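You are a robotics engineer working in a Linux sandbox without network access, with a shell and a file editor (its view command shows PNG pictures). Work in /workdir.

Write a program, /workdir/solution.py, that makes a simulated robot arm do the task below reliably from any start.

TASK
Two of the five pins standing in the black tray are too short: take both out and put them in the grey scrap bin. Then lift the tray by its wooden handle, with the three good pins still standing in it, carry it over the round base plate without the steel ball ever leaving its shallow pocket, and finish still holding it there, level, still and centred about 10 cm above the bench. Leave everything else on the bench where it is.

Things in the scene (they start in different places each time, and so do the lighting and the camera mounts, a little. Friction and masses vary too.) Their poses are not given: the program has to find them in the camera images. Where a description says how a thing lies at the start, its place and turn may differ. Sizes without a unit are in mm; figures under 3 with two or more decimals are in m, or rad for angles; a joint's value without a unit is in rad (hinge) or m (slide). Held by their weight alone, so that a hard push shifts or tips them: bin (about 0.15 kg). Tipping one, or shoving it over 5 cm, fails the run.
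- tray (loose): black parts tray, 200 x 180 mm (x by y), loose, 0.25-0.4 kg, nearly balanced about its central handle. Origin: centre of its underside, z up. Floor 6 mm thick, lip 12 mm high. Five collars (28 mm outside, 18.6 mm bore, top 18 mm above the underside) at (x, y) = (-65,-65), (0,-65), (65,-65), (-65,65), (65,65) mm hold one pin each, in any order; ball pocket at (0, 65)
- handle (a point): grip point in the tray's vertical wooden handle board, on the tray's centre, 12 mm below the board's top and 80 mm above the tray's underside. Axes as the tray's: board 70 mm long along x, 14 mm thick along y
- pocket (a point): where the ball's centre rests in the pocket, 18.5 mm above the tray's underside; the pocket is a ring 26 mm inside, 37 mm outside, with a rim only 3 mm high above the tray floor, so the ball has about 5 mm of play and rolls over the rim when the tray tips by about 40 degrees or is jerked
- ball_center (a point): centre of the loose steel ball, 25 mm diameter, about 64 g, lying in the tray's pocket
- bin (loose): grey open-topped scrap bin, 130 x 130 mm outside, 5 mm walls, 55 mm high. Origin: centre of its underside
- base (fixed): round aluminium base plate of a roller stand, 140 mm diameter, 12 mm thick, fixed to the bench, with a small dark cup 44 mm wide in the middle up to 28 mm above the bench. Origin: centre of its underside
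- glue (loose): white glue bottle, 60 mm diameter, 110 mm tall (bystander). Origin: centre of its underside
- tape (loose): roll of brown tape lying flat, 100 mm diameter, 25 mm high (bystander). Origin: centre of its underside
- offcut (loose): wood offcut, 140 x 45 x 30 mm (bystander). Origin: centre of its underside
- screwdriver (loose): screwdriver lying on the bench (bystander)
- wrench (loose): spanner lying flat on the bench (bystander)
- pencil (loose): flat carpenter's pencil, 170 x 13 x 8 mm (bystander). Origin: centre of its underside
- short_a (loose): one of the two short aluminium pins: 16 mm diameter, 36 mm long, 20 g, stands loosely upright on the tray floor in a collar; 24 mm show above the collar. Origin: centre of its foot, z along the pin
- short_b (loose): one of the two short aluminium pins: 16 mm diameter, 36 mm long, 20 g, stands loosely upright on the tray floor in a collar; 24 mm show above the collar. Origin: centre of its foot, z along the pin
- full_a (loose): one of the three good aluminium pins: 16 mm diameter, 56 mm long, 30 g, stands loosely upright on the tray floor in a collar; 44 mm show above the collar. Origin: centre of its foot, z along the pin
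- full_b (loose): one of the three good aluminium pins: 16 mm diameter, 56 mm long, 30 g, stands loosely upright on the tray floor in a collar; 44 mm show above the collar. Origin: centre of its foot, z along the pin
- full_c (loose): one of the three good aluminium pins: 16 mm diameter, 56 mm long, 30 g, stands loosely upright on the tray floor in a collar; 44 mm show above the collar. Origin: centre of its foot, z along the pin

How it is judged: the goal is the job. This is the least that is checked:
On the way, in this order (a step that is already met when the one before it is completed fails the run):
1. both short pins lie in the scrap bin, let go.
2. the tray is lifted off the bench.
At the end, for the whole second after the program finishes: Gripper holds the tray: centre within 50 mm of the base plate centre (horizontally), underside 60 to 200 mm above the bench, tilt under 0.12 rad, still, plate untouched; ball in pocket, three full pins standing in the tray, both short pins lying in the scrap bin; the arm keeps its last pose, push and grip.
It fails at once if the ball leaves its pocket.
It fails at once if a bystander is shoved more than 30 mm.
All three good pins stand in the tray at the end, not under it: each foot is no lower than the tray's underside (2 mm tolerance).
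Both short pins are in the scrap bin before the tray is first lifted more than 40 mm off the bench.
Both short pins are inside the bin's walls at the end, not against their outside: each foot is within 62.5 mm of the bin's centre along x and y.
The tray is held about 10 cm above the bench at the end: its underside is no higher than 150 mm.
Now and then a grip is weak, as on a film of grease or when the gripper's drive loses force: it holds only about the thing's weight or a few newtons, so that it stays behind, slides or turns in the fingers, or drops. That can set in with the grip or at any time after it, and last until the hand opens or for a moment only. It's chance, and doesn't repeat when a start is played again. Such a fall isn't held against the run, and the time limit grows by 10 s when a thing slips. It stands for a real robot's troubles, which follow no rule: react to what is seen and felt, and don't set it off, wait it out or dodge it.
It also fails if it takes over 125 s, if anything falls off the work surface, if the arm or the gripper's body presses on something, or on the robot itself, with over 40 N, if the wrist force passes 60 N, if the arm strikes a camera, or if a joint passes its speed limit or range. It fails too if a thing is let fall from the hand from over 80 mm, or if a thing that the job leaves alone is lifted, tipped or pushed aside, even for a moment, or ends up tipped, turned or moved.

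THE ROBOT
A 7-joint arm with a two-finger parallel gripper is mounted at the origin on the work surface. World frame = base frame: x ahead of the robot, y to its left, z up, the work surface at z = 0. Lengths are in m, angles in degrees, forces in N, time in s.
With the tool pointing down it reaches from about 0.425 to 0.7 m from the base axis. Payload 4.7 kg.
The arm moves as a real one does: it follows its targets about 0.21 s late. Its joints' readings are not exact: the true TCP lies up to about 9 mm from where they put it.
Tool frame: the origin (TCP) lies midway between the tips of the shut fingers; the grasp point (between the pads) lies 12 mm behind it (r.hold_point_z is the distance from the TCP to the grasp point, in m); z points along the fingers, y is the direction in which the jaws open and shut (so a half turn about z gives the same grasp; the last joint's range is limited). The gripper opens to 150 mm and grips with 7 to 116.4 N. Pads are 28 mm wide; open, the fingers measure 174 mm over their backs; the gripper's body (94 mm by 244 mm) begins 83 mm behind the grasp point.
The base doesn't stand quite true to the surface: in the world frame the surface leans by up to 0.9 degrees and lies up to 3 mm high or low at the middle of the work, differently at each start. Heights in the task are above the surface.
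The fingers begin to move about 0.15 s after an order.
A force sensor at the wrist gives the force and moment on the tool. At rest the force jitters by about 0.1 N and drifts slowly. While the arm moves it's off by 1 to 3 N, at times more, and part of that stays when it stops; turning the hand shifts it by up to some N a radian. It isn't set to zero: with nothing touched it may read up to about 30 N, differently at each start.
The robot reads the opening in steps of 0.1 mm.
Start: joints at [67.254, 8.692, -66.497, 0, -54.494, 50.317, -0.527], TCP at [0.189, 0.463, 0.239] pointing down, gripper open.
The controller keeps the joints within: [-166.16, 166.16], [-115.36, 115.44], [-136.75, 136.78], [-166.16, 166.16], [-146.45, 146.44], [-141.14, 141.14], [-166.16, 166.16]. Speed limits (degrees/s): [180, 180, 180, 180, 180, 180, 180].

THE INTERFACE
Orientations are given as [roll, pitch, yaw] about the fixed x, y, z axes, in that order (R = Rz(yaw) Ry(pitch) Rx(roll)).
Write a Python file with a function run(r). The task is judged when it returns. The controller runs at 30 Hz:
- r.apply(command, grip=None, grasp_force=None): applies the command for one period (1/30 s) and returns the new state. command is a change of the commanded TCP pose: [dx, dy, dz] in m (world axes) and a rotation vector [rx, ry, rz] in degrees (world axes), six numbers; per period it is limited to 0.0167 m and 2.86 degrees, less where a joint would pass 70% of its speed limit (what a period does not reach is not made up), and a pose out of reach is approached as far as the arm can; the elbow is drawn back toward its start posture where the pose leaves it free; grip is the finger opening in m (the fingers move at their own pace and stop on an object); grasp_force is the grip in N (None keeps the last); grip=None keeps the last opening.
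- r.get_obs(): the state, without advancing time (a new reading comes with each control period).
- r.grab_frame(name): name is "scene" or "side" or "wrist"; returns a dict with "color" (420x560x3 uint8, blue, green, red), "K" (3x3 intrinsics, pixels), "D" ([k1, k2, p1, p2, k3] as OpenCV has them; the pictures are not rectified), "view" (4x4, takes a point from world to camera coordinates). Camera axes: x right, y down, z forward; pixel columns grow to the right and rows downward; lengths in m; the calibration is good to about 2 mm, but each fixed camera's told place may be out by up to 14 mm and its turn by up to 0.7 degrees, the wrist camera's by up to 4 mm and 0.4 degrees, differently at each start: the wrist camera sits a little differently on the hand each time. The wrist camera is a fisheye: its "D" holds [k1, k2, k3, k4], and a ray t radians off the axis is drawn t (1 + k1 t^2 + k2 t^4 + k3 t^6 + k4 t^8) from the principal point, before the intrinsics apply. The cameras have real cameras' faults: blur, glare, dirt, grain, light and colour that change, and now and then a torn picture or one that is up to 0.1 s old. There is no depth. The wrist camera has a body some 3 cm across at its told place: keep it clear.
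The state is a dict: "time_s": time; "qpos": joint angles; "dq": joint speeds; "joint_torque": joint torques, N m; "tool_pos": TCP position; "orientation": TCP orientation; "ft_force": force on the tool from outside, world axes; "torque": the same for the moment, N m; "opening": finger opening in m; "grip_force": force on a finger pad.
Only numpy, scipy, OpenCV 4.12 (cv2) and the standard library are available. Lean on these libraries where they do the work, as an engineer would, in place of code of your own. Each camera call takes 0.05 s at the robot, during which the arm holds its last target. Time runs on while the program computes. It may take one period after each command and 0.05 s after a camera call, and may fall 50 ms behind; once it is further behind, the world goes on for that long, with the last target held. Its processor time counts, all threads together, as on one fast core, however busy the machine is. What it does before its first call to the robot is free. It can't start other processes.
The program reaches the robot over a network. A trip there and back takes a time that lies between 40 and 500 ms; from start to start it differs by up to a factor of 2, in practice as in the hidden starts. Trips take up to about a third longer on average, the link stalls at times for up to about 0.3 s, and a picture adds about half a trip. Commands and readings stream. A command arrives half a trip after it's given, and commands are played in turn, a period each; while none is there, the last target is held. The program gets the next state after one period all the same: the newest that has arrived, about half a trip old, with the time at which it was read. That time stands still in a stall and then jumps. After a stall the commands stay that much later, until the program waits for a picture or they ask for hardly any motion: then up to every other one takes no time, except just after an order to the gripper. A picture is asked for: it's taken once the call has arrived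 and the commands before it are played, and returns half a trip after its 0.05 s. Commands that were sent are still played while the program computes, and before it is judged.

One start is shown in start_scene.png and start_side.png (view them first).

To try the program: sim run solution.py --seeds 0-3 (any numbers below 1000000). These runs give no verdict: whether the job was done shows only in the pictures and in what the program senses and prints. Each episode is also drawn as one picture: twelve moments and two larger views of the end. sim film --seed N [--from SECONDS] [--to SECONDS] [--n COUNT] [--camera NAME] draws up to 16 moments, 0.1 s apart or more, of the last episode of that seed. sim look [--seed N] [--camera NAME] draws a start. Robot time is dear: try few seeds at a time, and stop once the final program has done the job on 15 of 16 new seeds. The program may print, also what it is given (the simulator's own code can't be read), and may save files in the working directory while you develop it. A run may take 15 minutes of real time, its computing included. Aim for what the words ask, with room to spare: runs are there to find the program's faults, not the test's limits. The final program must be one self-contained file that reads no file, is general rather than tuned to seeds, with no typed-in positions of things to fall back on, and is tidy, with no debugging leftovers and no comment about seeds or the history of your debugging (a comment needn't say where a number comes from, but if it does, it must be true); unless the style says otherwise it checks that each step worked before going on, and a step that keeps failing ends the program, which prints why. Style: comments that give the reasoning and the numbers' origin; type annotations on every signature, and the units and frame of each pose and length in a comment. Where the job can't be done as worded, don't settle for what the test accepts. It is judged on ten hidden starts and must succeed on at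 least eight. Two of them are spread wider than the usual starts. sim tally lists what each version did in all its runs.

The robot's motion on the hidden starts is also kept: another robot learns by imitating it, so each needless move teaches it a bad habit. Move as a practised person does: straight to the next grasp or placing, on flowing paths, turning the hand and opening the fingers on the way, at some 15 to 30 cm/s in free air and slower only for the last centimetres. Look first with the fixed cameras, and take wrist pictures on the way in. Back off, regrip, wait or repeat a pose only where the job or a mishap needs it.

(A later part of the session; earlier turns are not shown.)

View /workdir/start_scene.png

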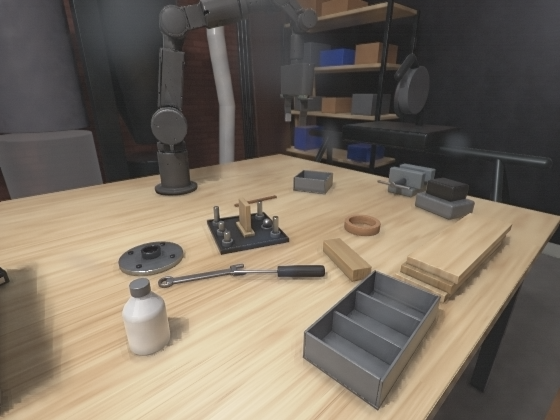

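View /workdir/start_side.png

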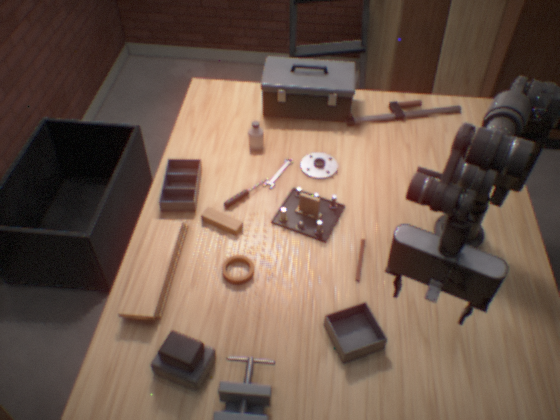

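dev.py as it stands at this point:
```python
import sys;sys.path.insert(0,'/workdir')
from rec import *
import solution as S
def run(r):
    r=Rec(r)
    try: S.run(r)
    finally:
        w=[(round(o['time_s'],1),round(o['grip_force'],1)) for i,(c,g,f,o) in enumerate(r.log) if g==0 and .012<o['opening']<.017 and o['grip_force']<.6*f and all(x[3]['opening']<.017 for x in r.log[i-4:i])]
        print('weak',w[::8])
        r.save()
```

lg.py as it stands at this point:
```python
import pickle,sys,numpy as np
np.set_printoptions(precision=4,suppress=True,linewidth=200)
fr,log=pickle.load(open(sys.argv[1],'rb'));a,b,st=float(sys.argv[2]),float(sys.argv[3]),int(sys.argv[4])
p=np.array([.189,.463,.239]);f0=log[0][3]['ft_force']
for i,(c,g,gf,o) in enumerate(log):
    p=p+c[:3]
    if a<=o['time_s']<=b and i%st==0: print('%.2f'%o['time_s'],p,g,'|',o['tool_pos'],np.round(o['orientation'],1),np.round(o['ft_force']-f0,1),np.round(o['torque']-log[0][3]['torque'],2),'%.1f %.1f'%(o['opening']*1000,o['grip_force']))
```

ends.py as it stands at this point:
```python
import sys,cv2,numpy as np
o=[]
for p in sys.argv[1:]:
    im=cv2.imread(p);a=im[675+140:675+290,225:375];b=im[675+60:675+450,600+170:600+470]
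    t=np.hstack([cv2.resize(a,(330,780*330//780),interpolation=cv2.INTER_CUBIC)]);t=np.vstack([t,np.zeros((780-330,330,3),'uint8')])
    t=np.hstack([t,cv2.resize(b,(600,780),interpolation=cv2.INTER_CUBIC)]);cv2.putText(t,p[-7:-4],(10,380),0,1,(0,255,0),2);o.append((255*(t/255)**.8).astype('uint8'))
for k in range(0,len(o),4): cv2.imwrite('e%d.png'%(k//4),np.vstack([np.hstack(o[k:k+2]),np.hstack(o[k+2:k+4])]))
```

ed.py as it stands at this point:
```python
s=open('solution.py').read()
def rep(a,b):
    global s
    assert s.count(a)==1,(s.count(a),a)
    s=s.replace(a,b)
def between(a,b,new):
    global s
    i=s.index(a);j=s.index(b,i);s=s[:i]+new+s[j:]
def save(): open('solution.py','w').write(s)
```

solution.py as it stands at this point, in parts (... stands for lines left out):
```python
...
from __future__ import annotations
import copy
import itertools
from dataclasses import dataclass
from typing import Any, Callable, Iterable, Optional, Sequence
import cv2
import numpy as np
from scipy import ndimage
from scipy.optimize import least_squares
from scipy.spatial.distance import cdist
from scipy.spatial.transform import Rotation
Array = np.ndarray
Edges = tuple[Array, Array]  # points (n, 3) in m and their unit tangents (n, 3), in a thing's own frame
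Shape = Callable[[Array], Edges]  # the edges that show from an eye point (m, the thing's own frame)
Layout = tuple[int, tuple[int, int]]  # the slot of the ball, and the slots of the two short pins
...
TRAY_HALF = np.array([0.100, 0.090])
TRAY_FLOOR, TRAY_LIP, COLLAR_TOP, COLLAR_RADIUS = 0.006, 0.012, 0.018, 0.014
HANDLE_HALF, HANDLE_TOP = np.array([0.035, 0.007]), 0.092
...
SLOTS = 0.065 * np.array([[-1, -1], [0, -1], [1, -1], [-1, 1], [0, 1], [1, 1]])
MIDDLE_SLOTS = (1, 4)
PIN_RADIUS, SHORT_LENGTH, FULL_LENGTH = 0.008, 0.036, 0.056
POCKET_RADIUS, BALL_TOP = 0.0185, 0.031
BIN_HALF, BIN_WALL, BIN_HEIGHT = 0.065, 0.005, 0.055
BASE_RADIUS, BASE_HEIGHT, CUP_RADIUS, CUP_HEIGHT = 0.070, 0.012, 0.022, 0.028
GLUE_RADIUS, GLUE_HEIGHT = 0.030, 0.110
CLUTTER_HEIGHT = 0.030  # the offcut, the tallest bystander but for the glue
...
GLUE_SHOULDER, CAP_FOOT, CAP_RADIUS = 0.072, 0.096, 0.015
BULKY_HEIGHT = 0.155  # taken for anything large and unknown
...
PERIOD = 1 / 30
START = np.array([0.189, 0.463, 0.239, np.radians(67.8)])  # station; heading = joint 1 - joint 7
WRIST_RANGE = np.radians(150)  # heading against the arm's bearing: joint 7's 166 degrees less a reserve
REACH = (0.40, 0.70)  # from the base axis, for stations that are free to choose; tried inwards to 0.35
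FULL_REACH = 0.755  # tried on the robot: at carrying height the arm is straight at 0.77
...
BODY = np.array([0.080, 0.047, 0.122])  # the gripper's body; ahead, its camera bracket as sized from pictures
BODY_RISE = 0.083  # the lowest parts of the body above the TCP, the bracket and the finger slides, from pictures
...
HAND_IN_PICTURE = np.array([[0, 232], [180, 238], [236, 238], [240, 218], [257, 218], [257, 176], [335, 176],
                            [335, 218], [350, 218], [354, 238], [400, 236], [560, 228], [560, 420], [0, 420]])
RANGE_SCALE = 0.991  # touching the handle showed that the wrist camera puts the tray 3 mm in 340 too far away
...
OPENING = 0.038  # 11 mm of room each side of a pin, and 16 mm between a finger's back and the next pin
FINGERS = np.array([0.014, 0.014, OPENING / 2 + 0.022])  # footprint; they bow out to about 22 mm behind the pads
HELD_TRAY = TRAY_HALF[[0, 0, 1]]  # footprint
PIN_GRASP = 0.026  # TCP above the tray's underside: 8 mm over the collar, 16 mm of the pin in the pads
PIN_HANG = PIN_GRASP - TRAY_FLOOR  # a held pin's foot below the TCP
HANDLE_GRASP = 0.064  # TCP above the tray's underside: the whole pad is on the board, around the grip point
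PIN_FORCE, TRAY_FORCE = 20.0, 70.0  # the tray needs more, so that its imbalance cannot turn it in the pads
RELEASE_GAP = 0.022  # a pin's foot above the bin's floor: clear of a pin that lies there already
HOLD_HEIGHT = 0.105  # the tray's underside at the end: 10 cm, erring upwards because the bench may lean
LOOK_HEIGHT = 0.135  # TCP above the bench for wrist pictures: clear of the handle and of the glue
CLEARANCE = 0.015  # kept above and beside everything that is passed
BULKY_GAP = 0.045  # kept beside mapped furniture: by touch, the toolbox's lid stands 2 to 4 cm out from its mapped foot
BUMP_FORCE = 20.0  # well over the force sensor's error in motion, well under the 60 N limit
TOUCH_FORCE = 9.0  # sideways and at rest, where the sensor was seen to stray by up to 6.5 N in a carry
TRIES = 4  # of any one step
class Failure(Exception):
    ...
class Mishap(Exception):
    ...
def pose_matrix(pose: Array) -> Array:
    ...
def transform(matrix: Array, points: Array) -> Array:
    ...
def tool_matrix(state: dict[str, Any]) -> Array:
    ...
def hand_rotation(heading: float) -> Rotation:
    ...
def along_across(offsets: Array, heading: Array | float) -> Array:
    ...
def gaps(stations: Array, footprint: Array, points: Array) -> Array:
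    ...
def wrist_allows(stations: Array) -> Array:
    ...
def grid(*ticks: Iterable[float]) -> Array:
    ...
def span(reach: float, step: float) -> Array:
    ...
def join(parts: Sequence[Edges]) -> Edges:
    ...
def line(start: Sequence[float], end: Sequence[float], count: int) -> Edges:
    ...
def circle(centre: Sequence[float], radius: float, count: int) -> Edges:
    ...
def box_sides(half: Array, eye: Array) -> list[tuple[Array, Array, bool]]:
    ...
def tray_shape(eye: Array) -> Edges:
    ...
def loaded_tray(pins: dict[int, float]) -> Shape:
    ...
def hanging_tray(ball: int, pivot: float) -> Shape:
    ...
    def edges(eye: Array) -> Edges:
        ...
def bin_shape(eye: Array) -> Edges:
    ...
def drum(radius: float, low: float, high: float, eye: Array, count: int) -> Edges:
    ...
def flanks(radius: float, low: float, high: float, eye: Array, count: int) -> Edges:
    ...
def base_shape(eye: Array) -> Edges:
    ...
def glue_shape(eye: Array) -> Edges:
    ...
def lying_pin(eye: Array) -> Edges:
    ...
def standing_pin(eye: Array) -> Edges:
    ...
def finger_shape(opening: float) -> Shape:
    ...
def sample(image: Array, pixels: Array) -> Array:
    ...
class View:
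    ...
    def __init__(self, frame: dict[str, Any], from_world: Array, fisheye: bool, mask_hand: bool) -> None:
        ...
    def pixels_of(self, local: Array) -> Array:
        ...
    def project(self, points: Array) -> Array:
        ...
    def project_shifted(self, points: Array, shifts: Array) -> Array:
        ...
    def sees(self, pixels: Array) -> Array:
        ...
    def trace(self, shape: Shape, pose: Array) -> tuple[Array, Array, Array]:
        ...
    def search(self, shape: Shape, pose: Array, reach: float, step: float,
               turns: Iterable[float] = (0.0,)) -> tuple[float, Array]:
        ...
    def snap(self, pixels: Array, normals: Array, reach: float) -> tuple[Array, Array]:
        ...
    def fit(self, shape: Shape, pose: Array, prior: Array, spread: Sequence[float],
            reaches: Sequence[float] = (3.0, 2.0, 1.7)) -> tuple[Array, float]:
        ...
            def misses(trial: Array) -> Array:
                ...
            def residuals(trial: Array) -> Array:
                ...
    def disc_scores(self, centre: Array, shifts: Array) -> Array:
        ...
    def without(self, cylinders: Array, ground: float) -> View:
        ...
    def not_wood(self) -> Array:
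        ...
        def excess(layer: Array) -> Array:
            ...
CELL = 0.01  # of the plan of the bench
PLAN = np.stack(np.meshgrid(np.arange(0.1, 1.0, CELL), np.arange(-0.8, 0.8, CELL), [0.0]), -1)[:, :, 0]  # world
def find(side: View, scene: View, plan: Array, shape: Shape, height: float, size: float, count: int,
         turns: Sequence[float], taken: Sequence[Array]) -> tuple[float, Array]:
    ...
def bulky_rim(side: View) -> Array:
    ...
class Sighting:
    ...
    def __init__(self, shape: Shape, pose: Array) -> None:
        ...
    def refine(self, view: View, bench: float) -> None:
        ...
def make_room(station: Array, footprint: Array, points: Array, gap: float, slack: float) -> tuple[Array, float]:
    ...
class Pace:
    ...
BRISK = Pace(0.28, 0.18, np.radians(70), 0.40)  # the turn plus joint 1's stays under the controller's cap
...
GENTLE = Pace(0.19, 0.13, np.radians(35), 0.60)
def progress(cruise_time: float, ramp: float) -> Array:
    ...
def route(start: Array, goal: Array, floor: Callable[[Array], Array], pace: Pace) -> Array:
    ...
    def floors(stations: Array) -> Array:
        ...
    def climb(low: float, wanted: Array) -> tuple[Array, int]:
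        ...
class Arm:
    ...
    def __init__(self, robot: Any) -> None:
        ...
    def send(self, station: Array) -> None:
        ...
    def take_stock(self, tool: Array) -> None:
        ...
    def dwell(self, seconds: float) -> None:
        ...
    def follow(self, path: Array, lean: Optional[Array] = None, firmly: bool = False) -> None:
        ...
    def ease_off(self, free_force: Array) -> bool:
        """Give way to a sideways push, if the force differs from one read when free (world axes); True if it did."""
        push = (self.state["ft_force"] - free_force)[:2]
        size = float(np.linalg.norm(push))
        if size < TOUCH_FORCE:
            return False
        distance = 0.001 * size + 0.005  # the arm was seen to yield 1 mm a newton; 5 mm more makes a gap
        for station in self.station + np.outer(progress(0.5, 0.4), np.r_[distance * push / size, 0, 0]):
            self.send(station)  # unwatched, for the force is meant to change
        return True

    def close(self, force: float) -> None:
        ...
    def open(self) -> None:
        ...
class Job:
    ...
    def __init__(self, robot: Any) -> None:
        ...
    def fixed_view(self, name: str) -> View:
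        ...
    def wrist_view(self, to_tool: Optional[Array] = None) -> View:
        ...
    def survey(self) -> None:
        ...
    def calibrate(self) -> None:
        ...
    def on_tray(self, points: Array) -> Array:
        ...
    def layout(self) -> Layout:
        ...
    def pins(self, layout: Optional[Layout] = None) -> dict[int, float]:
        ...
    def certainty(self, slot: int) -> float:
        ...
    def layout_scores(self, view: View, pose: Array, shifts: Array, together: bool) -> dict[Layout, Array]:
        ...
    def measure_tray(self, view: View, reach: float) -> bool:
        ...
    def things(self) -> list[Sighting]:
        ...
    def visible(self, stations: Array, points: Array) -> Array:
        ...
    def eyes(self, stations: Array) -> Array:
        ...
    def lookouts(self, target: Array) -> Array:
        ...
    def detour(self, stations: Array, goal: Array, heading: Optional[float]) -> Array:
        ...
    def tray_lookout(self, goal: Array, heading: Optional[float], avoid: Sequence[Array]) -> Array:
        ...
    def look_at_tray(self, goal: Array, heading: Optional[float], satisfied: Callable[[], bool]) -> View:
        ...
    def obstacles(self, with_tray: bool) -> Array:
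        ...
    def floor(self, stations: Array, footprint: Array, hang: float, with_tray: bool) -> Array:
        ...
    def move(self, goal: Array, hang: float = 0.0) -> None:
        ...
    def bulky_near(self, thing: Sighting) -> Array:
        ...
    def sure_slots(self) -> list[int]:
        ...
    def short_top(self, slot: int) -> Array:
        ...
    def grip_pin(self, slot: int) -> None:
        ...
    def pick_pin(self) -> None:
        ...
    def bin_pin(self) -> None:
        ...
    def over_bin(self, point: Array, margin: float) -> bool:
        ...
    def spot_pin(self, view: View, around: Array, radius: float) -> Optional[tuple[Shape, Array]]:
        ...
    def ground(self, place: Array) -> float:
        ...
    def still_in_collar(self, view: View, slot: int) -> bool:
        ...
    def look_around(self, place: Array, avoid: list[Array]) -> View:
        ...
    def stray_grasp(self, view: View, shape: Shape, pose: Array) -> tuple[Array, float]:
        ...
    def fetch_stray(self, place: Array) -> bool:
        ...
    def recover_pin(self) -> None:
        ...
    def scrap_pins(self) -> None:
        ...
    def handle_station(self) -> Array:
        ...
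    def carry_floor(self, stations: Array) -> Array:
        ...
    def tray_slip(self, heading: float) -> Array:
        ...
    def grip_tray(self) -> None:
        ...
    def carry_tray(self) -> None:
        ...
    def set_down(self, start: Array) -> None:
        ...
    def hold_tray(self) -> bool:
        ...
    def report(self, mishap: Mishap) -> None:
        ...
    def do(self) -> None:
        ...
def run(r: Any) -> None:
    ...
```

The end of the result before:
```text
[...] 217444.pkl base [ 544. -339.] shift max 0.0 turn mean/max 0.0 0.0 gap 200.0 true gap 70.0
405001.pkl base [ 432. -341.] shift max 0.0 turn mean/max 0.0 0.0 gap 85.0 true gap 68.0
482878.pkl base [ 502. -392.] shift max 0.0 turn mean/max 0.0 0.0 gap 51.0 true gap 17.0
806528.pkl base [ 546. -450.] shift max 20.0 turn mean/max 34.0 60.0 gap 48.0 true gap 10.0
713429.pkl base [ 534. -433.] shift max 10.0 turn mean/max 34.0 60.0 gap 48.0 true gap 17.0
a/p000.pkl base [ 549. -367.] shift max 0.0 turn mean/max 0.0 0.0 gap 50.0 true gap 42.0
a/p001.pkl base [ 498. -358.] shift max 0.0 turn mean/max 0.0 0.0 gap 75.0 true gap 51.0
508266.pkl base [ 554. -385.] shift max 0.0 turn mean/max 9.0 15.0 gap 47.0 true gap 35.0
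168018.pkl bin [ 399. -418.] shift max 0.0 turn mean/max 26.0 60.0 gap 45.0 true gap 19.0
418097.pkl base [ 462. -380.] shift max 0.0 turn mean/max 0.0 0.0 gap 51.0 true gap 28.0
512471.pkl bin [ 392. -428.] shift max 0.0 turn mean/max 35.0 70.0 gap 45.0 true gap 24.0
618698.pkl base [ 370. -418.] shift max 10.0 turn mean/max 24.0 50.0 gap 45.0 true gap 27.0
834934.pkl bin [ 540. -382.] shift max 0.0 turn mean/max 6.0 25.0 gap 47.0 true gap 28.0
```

```bash
cd /workdir && cat > inj3.py <<'E'
import sys;sys.path.insert(0,'/workdir')
import solution as S, dev
S.BULKY_GAP=0.022
def run(r): dev.run(r)
E
sim run dev.py --seeds 41,109 2>&1 | grep -v drawn; sim run inj3.py --seeds 41 2>&1; for f in $(ls -t runs/*.pkl | head -3); do python lg.py $f 0 99 1 | tail -1; done; cat inj.py; sim run inj.py --seeds 36,37 2>&1
```

```text
seed 41: ran (24.28 s, 0.33 s of it while the program computed)
  peaks (forces smoothed over 0.04 s; joint_speed as a share of its limit): {'wrist_N': 7.04, 'joint_speed': 0.37}
  printed:
    Done: the short pins are in the bin and the tray is held over the base plate.
    weak []
    saved /workdir/runs/r16853816013.pkl
seed 109: ran (29.86 s, 0.31 s of it while the program computed)
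  peaks (forces smoothed over 0.04 s; joint_speed as a share of its limit): {'wrist_N': 5.97, 'joint_speed': 0.33}
  printed:
    At 19.7 s the grip lost its force.
    At 20.1 s the load slipped out of the fingers.
    Done: the short pins are in the bin and the tray is held over the base plate.
    weak [(19.3, 16.5), (19.6, 6.5)]
    saved /workdir/runs/r16865863574.pkl
2 run
seed 41: ran (25.97 s, 0.28 s of it while the program computed)
  peaks (forces smoothed over 0.04 s; joint_speed as a share of its limit): {'wrist_N': 14.09, 'joint_speed': 0.37}
  printed:
    The tray came up against something and was moved off it.
    Done: the short pins are in the bin and the tray is held over the base plate.
    weak []
    saved /workdir/runs/r16893920280.pkl
seed 41 drawn, picture: /workdir/pics/film_67_41.png
1 run
24.45 [ 0.5449 -0.4319  0.1637] 0.0 | [ 0.5466 -0.4306  0.1634] [-179.4    0.8  171.8] [ 0.6  2.5 -5.6] [ 0.62 -0.02  0.2 ] 13.8 69.7
28.25 [ 0.5335 -0.4226  0.1654] 0.0 | [ 0.5335 -0.4226  0.1651] [180.   -0.   88.2] [ 1.2  0.3 -3.5] [-0.22 -0.34  0.  ] 13.8 70.0
22.81 [ 0.5458 -0.4401  0.1633] 0.0 | [ 0.546  -0.4402  0.1636] [-179.9   -0.  -178.3] [-0.1  0.5 -4.9] [ 0.05  0.06 -0.04] 13.8 69.6
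import sys;sys.path.insert(0,'/workdir')
from rec import *
import solution as S
class Inj(Rec):
    # opens the fingers briefly after the hand has travelled a random distance with pin number `which`
    def __init__(s,r):
        super().__init__(r);o=r.get_obs();g=np.random.default_rng(int(abs(o['ft_force'][0])*1e3)%1000)
        s.which=g.integers(1,3);s.dist=g.choice([0.0,g.uniform(.01,.1),g.uniform(.08,.25),g.uniform(.08,.25)]);s.n=0;s.prev=1;s.p=np.zeros(3);s.left=None
        print('inject',s.which,s.dist)
    def apply(s,c,grip=None,grasp_force=None):
        if grip==0 and s.prev: s.n+=1;s.p[:]=0
        s.prev=grip;s.p+=c[:3]
        if s.n==s.which and grip==0 and s.left is None and np.hypot(*s.p[:2])>=s.dist and s.p[2]>.008: s.left=16
        if s.left:
            s.left-=1
            if s.left>8: grip=.022
        return super().apply(c,grip,grasp_force)
def run(r):
    r=Inj(r)
    try: S.run(r)
    finally: r.save()
seed 36: ran (28.92 s, 0.38 s of it while the program computed)
  peaks (forces smoothed over 0.04 s; joint_speed as a share of its limit): {'wrist_N': 7.29, 'joint_speed': 0.21}
  printed:
    inject 2 0.09156689218072293
    At 13.8 s the load slipped out of the fingers.
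    Done: the short pins are in the bin and the tray is held over the base plate.
    saved /workdir/runs/r16924905402.pkl
seed 37: ran (29.38 s, 0.33 s of it while the program computed)
  peaks (forces smoothed over 0.04 s; joint_speed as a share of its limit): {'wrist_N': 7.08, 'joint_speed': 0.31}
  printed:
    inject 2 0.0
    At 13.5 s the load slipped out of the fingers.
    Done: the short pins are in the bin and the tray is held over the base plate.
    saved /workdir/runs/r16922144134.pkl
seed 36 drawn, picture: /workdir/pics/film_69_36.png
seed 37 drawn, picture: /workdir/pics/film_69_37.png
2 run
```

```bash
cd /workdir && ls -t pics | head -8; python ends.py $(ls -t pics/film_*_109.png | head -1) $(ls -t pics/film_*_41.png | sed -n 2p) pics/film_69_36.png pics/film_69_37.png
```

View /workdir/e0.png

```text
film_69_37.png
film_69_36.png
film_67_41.png
film_66_109.png
film_66_41.png
film_64_109.png
part_1_109.png
part_0_109.png
```

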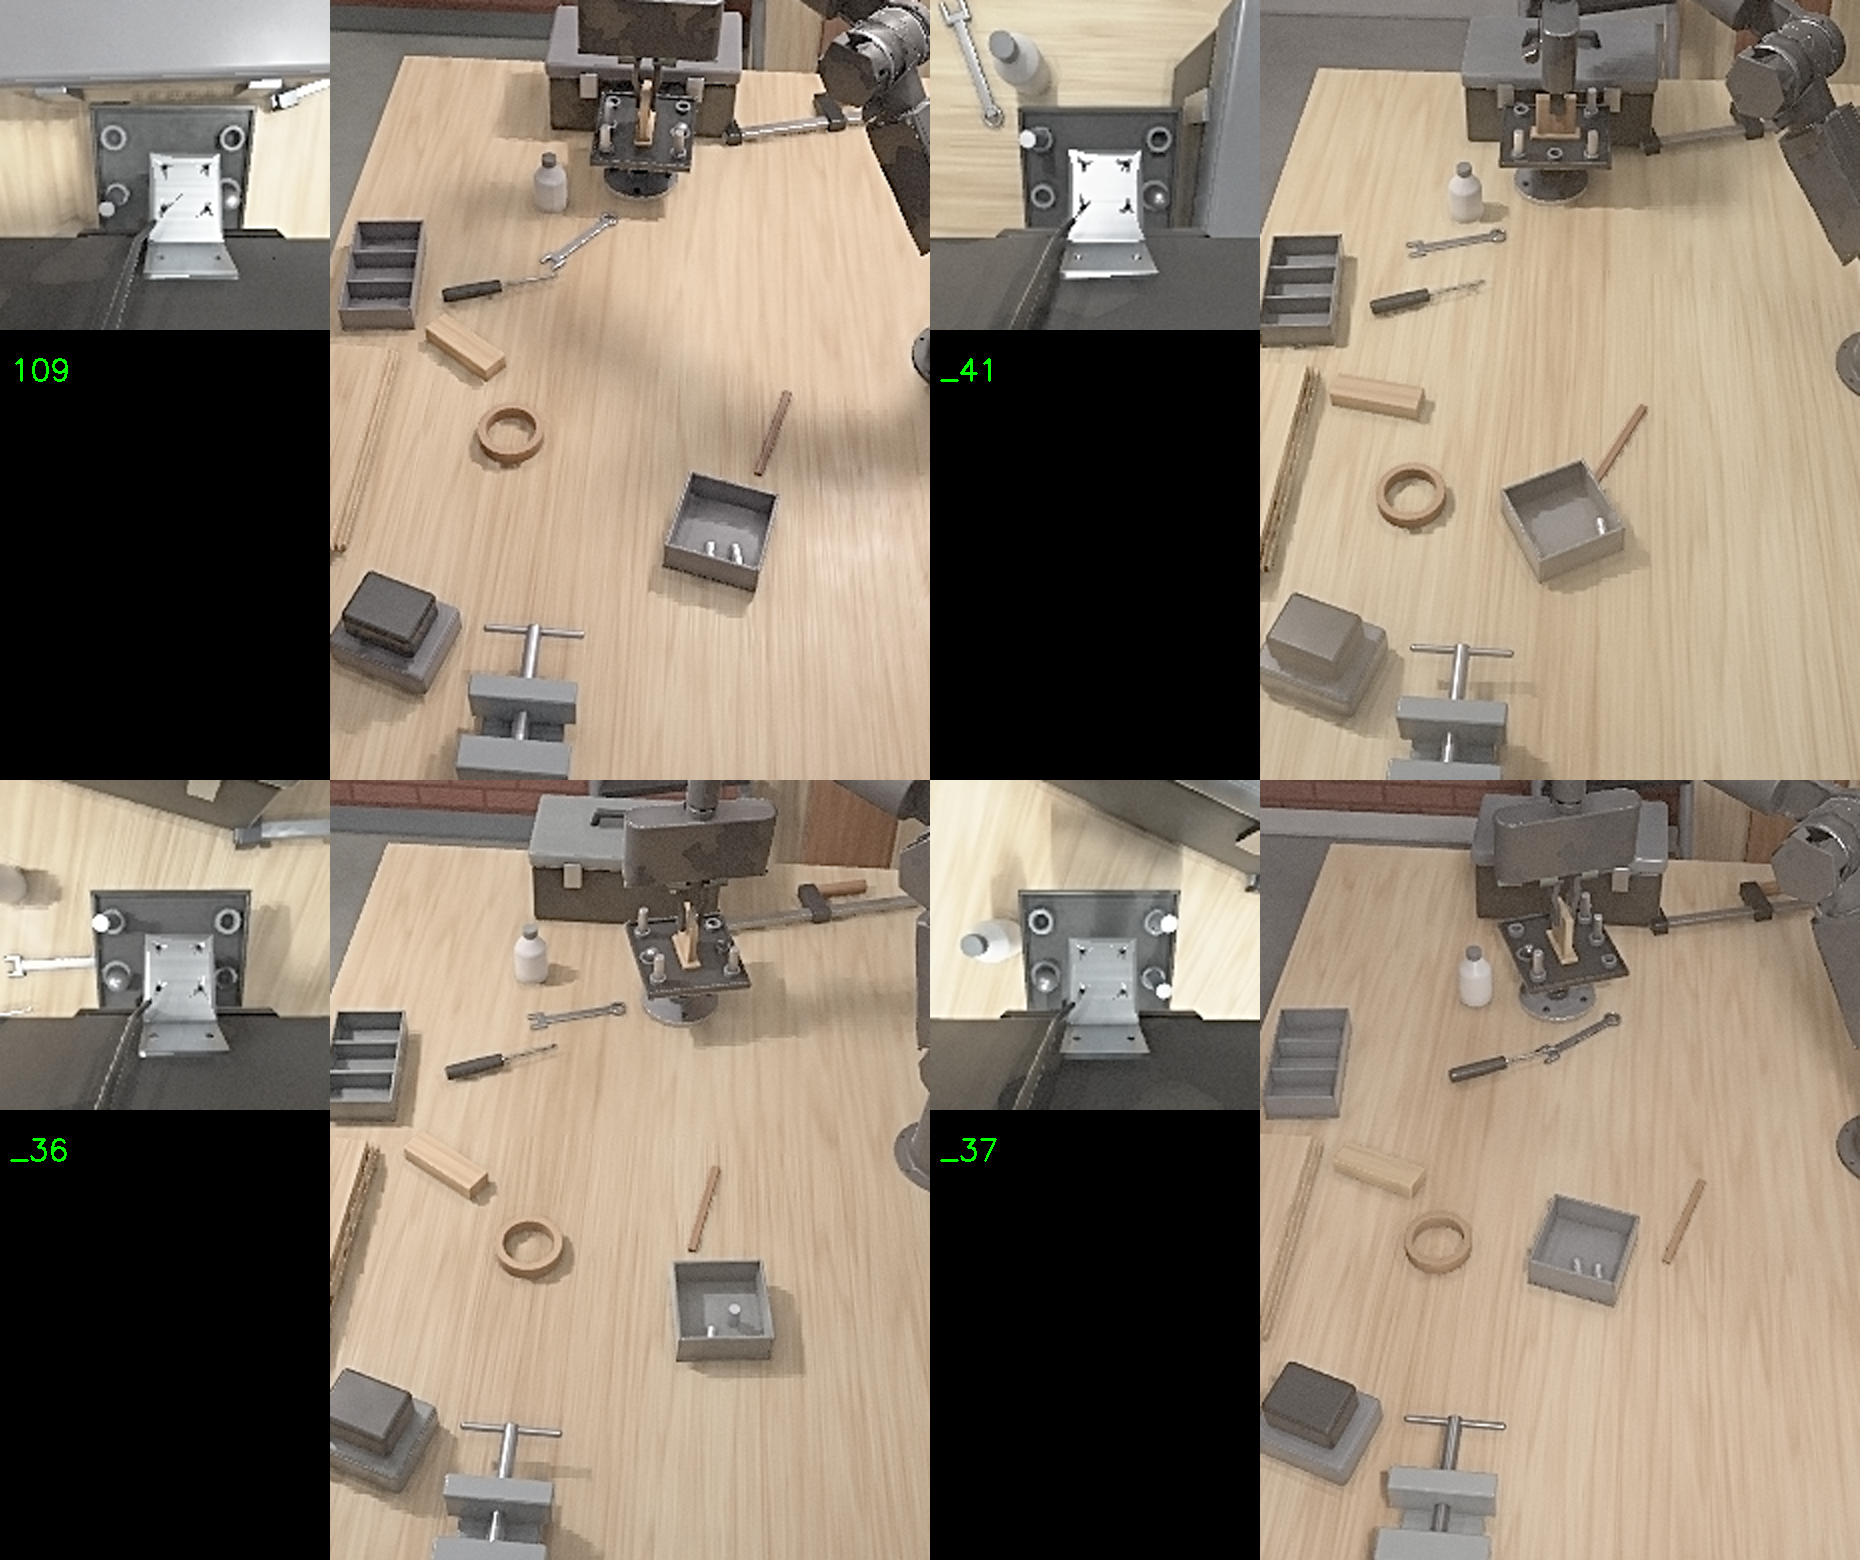

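```bash
cd /workdir && python - <<'E'
import ed
ed.rep("0.001 * size + 0.005  # the arm was seen to yield 1 mm a newton; 5 mm more makes a gap","0.001 * size + 0.01  # the arm was seen to yield about 1 mm a newton; 1 cm more makes a gap")
ed.save()
E
sim film --seed 41 --from 14 --to 17 --n 8 --camera wrist; md5sum solution.py; sim run solution.py --seeds 200-207 2>&1 | grep -v drawn; python ends.py $(ls pics/film_*_20[0-7].png)
```

View /workdir/e0.png

View /workdir/e1.png

```text
picture: /workdir/pics/part_2_41.png
407dcb9dab79c75cc2916e62df333bc8  solution.py
seed 200: ran (30.91 s, 0.23 s of it while the program computed)
  peaks (forces smoothed over 0.04 s; joint_speed as a share of its limit): {'wrist_N': 8.03, 'joint_speed': 0.22}
  printed:
    At 7.4 s the load slipped out of the fingers.
    Done: the short pins are in the bin and the tray is held over the base plate.
seed 201: ran (26.12 s, 0.25 s of it while the program computed)
  peaks (forces smoothed over 0.04 s; joint_speed as a share of its limit): {'wrist_N': 7.93, 'joint_speed': 0.49}
  printed:
    Done: the short pins are in the bin and the tray is held over the base plate.
seed 202: ran (25.51 s, 0.27 s of it while the program computed)
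  peaks (forces smoothed over 0.04 s; joint_speed as a share of its limit): {'wrist_N': 7.17, 'joint_speed': 0.29}
  printed:
    Done: the short pins are in the bin and the tray is held over the base plate.
seed 203: ran (21.28 s, 0.19 s of it while the program computed)
  peaks (forces smoothed over 0.04 s; joint_speed as a share of its limit): {'wrist_N': 6.53, 'joint_speed': 0.41}
  printed:
    Done: the short pins are in the bin and the tray is held over the base plate.
seed 204: ran (24.27 s, 0.17 s of it while the program computed)
  peaks (forces smoothed over 0.04 s; joint_speed as a share of its limit): {'wrist_N': 7.46, 'joint_speed': 0.47}
  printed:
    Done: the short pins are in the bin and the tray is held over the base plate.
seed 205: ran (29.59 s, 0.16 s of it while the program computed)
  peaks (forces smoothed over 0.04 s; joint_speed as a share of its limit): {'wrist_N': 7.05, 'joint_speed': 0.23}
  printed:
    Done: the short pins are in the bin and the tray is held over the base plate.
seed 206: ran (26.94 s, 0.17 s of it while the program computed)
  peaks (forces smoothed over 0.04 s; joint_speed as a share of its limit): {'wrist_N': 7.57, 'joint_speed': 0.24}
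  printed:
    Done: the short pins are in the bin and the tray is held over the base plate.
seed 207: ran (24.02 s, 0.23 s of it while the program computed)
  peaks (forces smoothed over 0.04 s; joint_speed as a share of its limit): {'wrist_N': 7.98, 'joint_speed': 0.5}
  printed:
    Done: the short pins are in the bin and the tray is held over the base plate.
8 run
```

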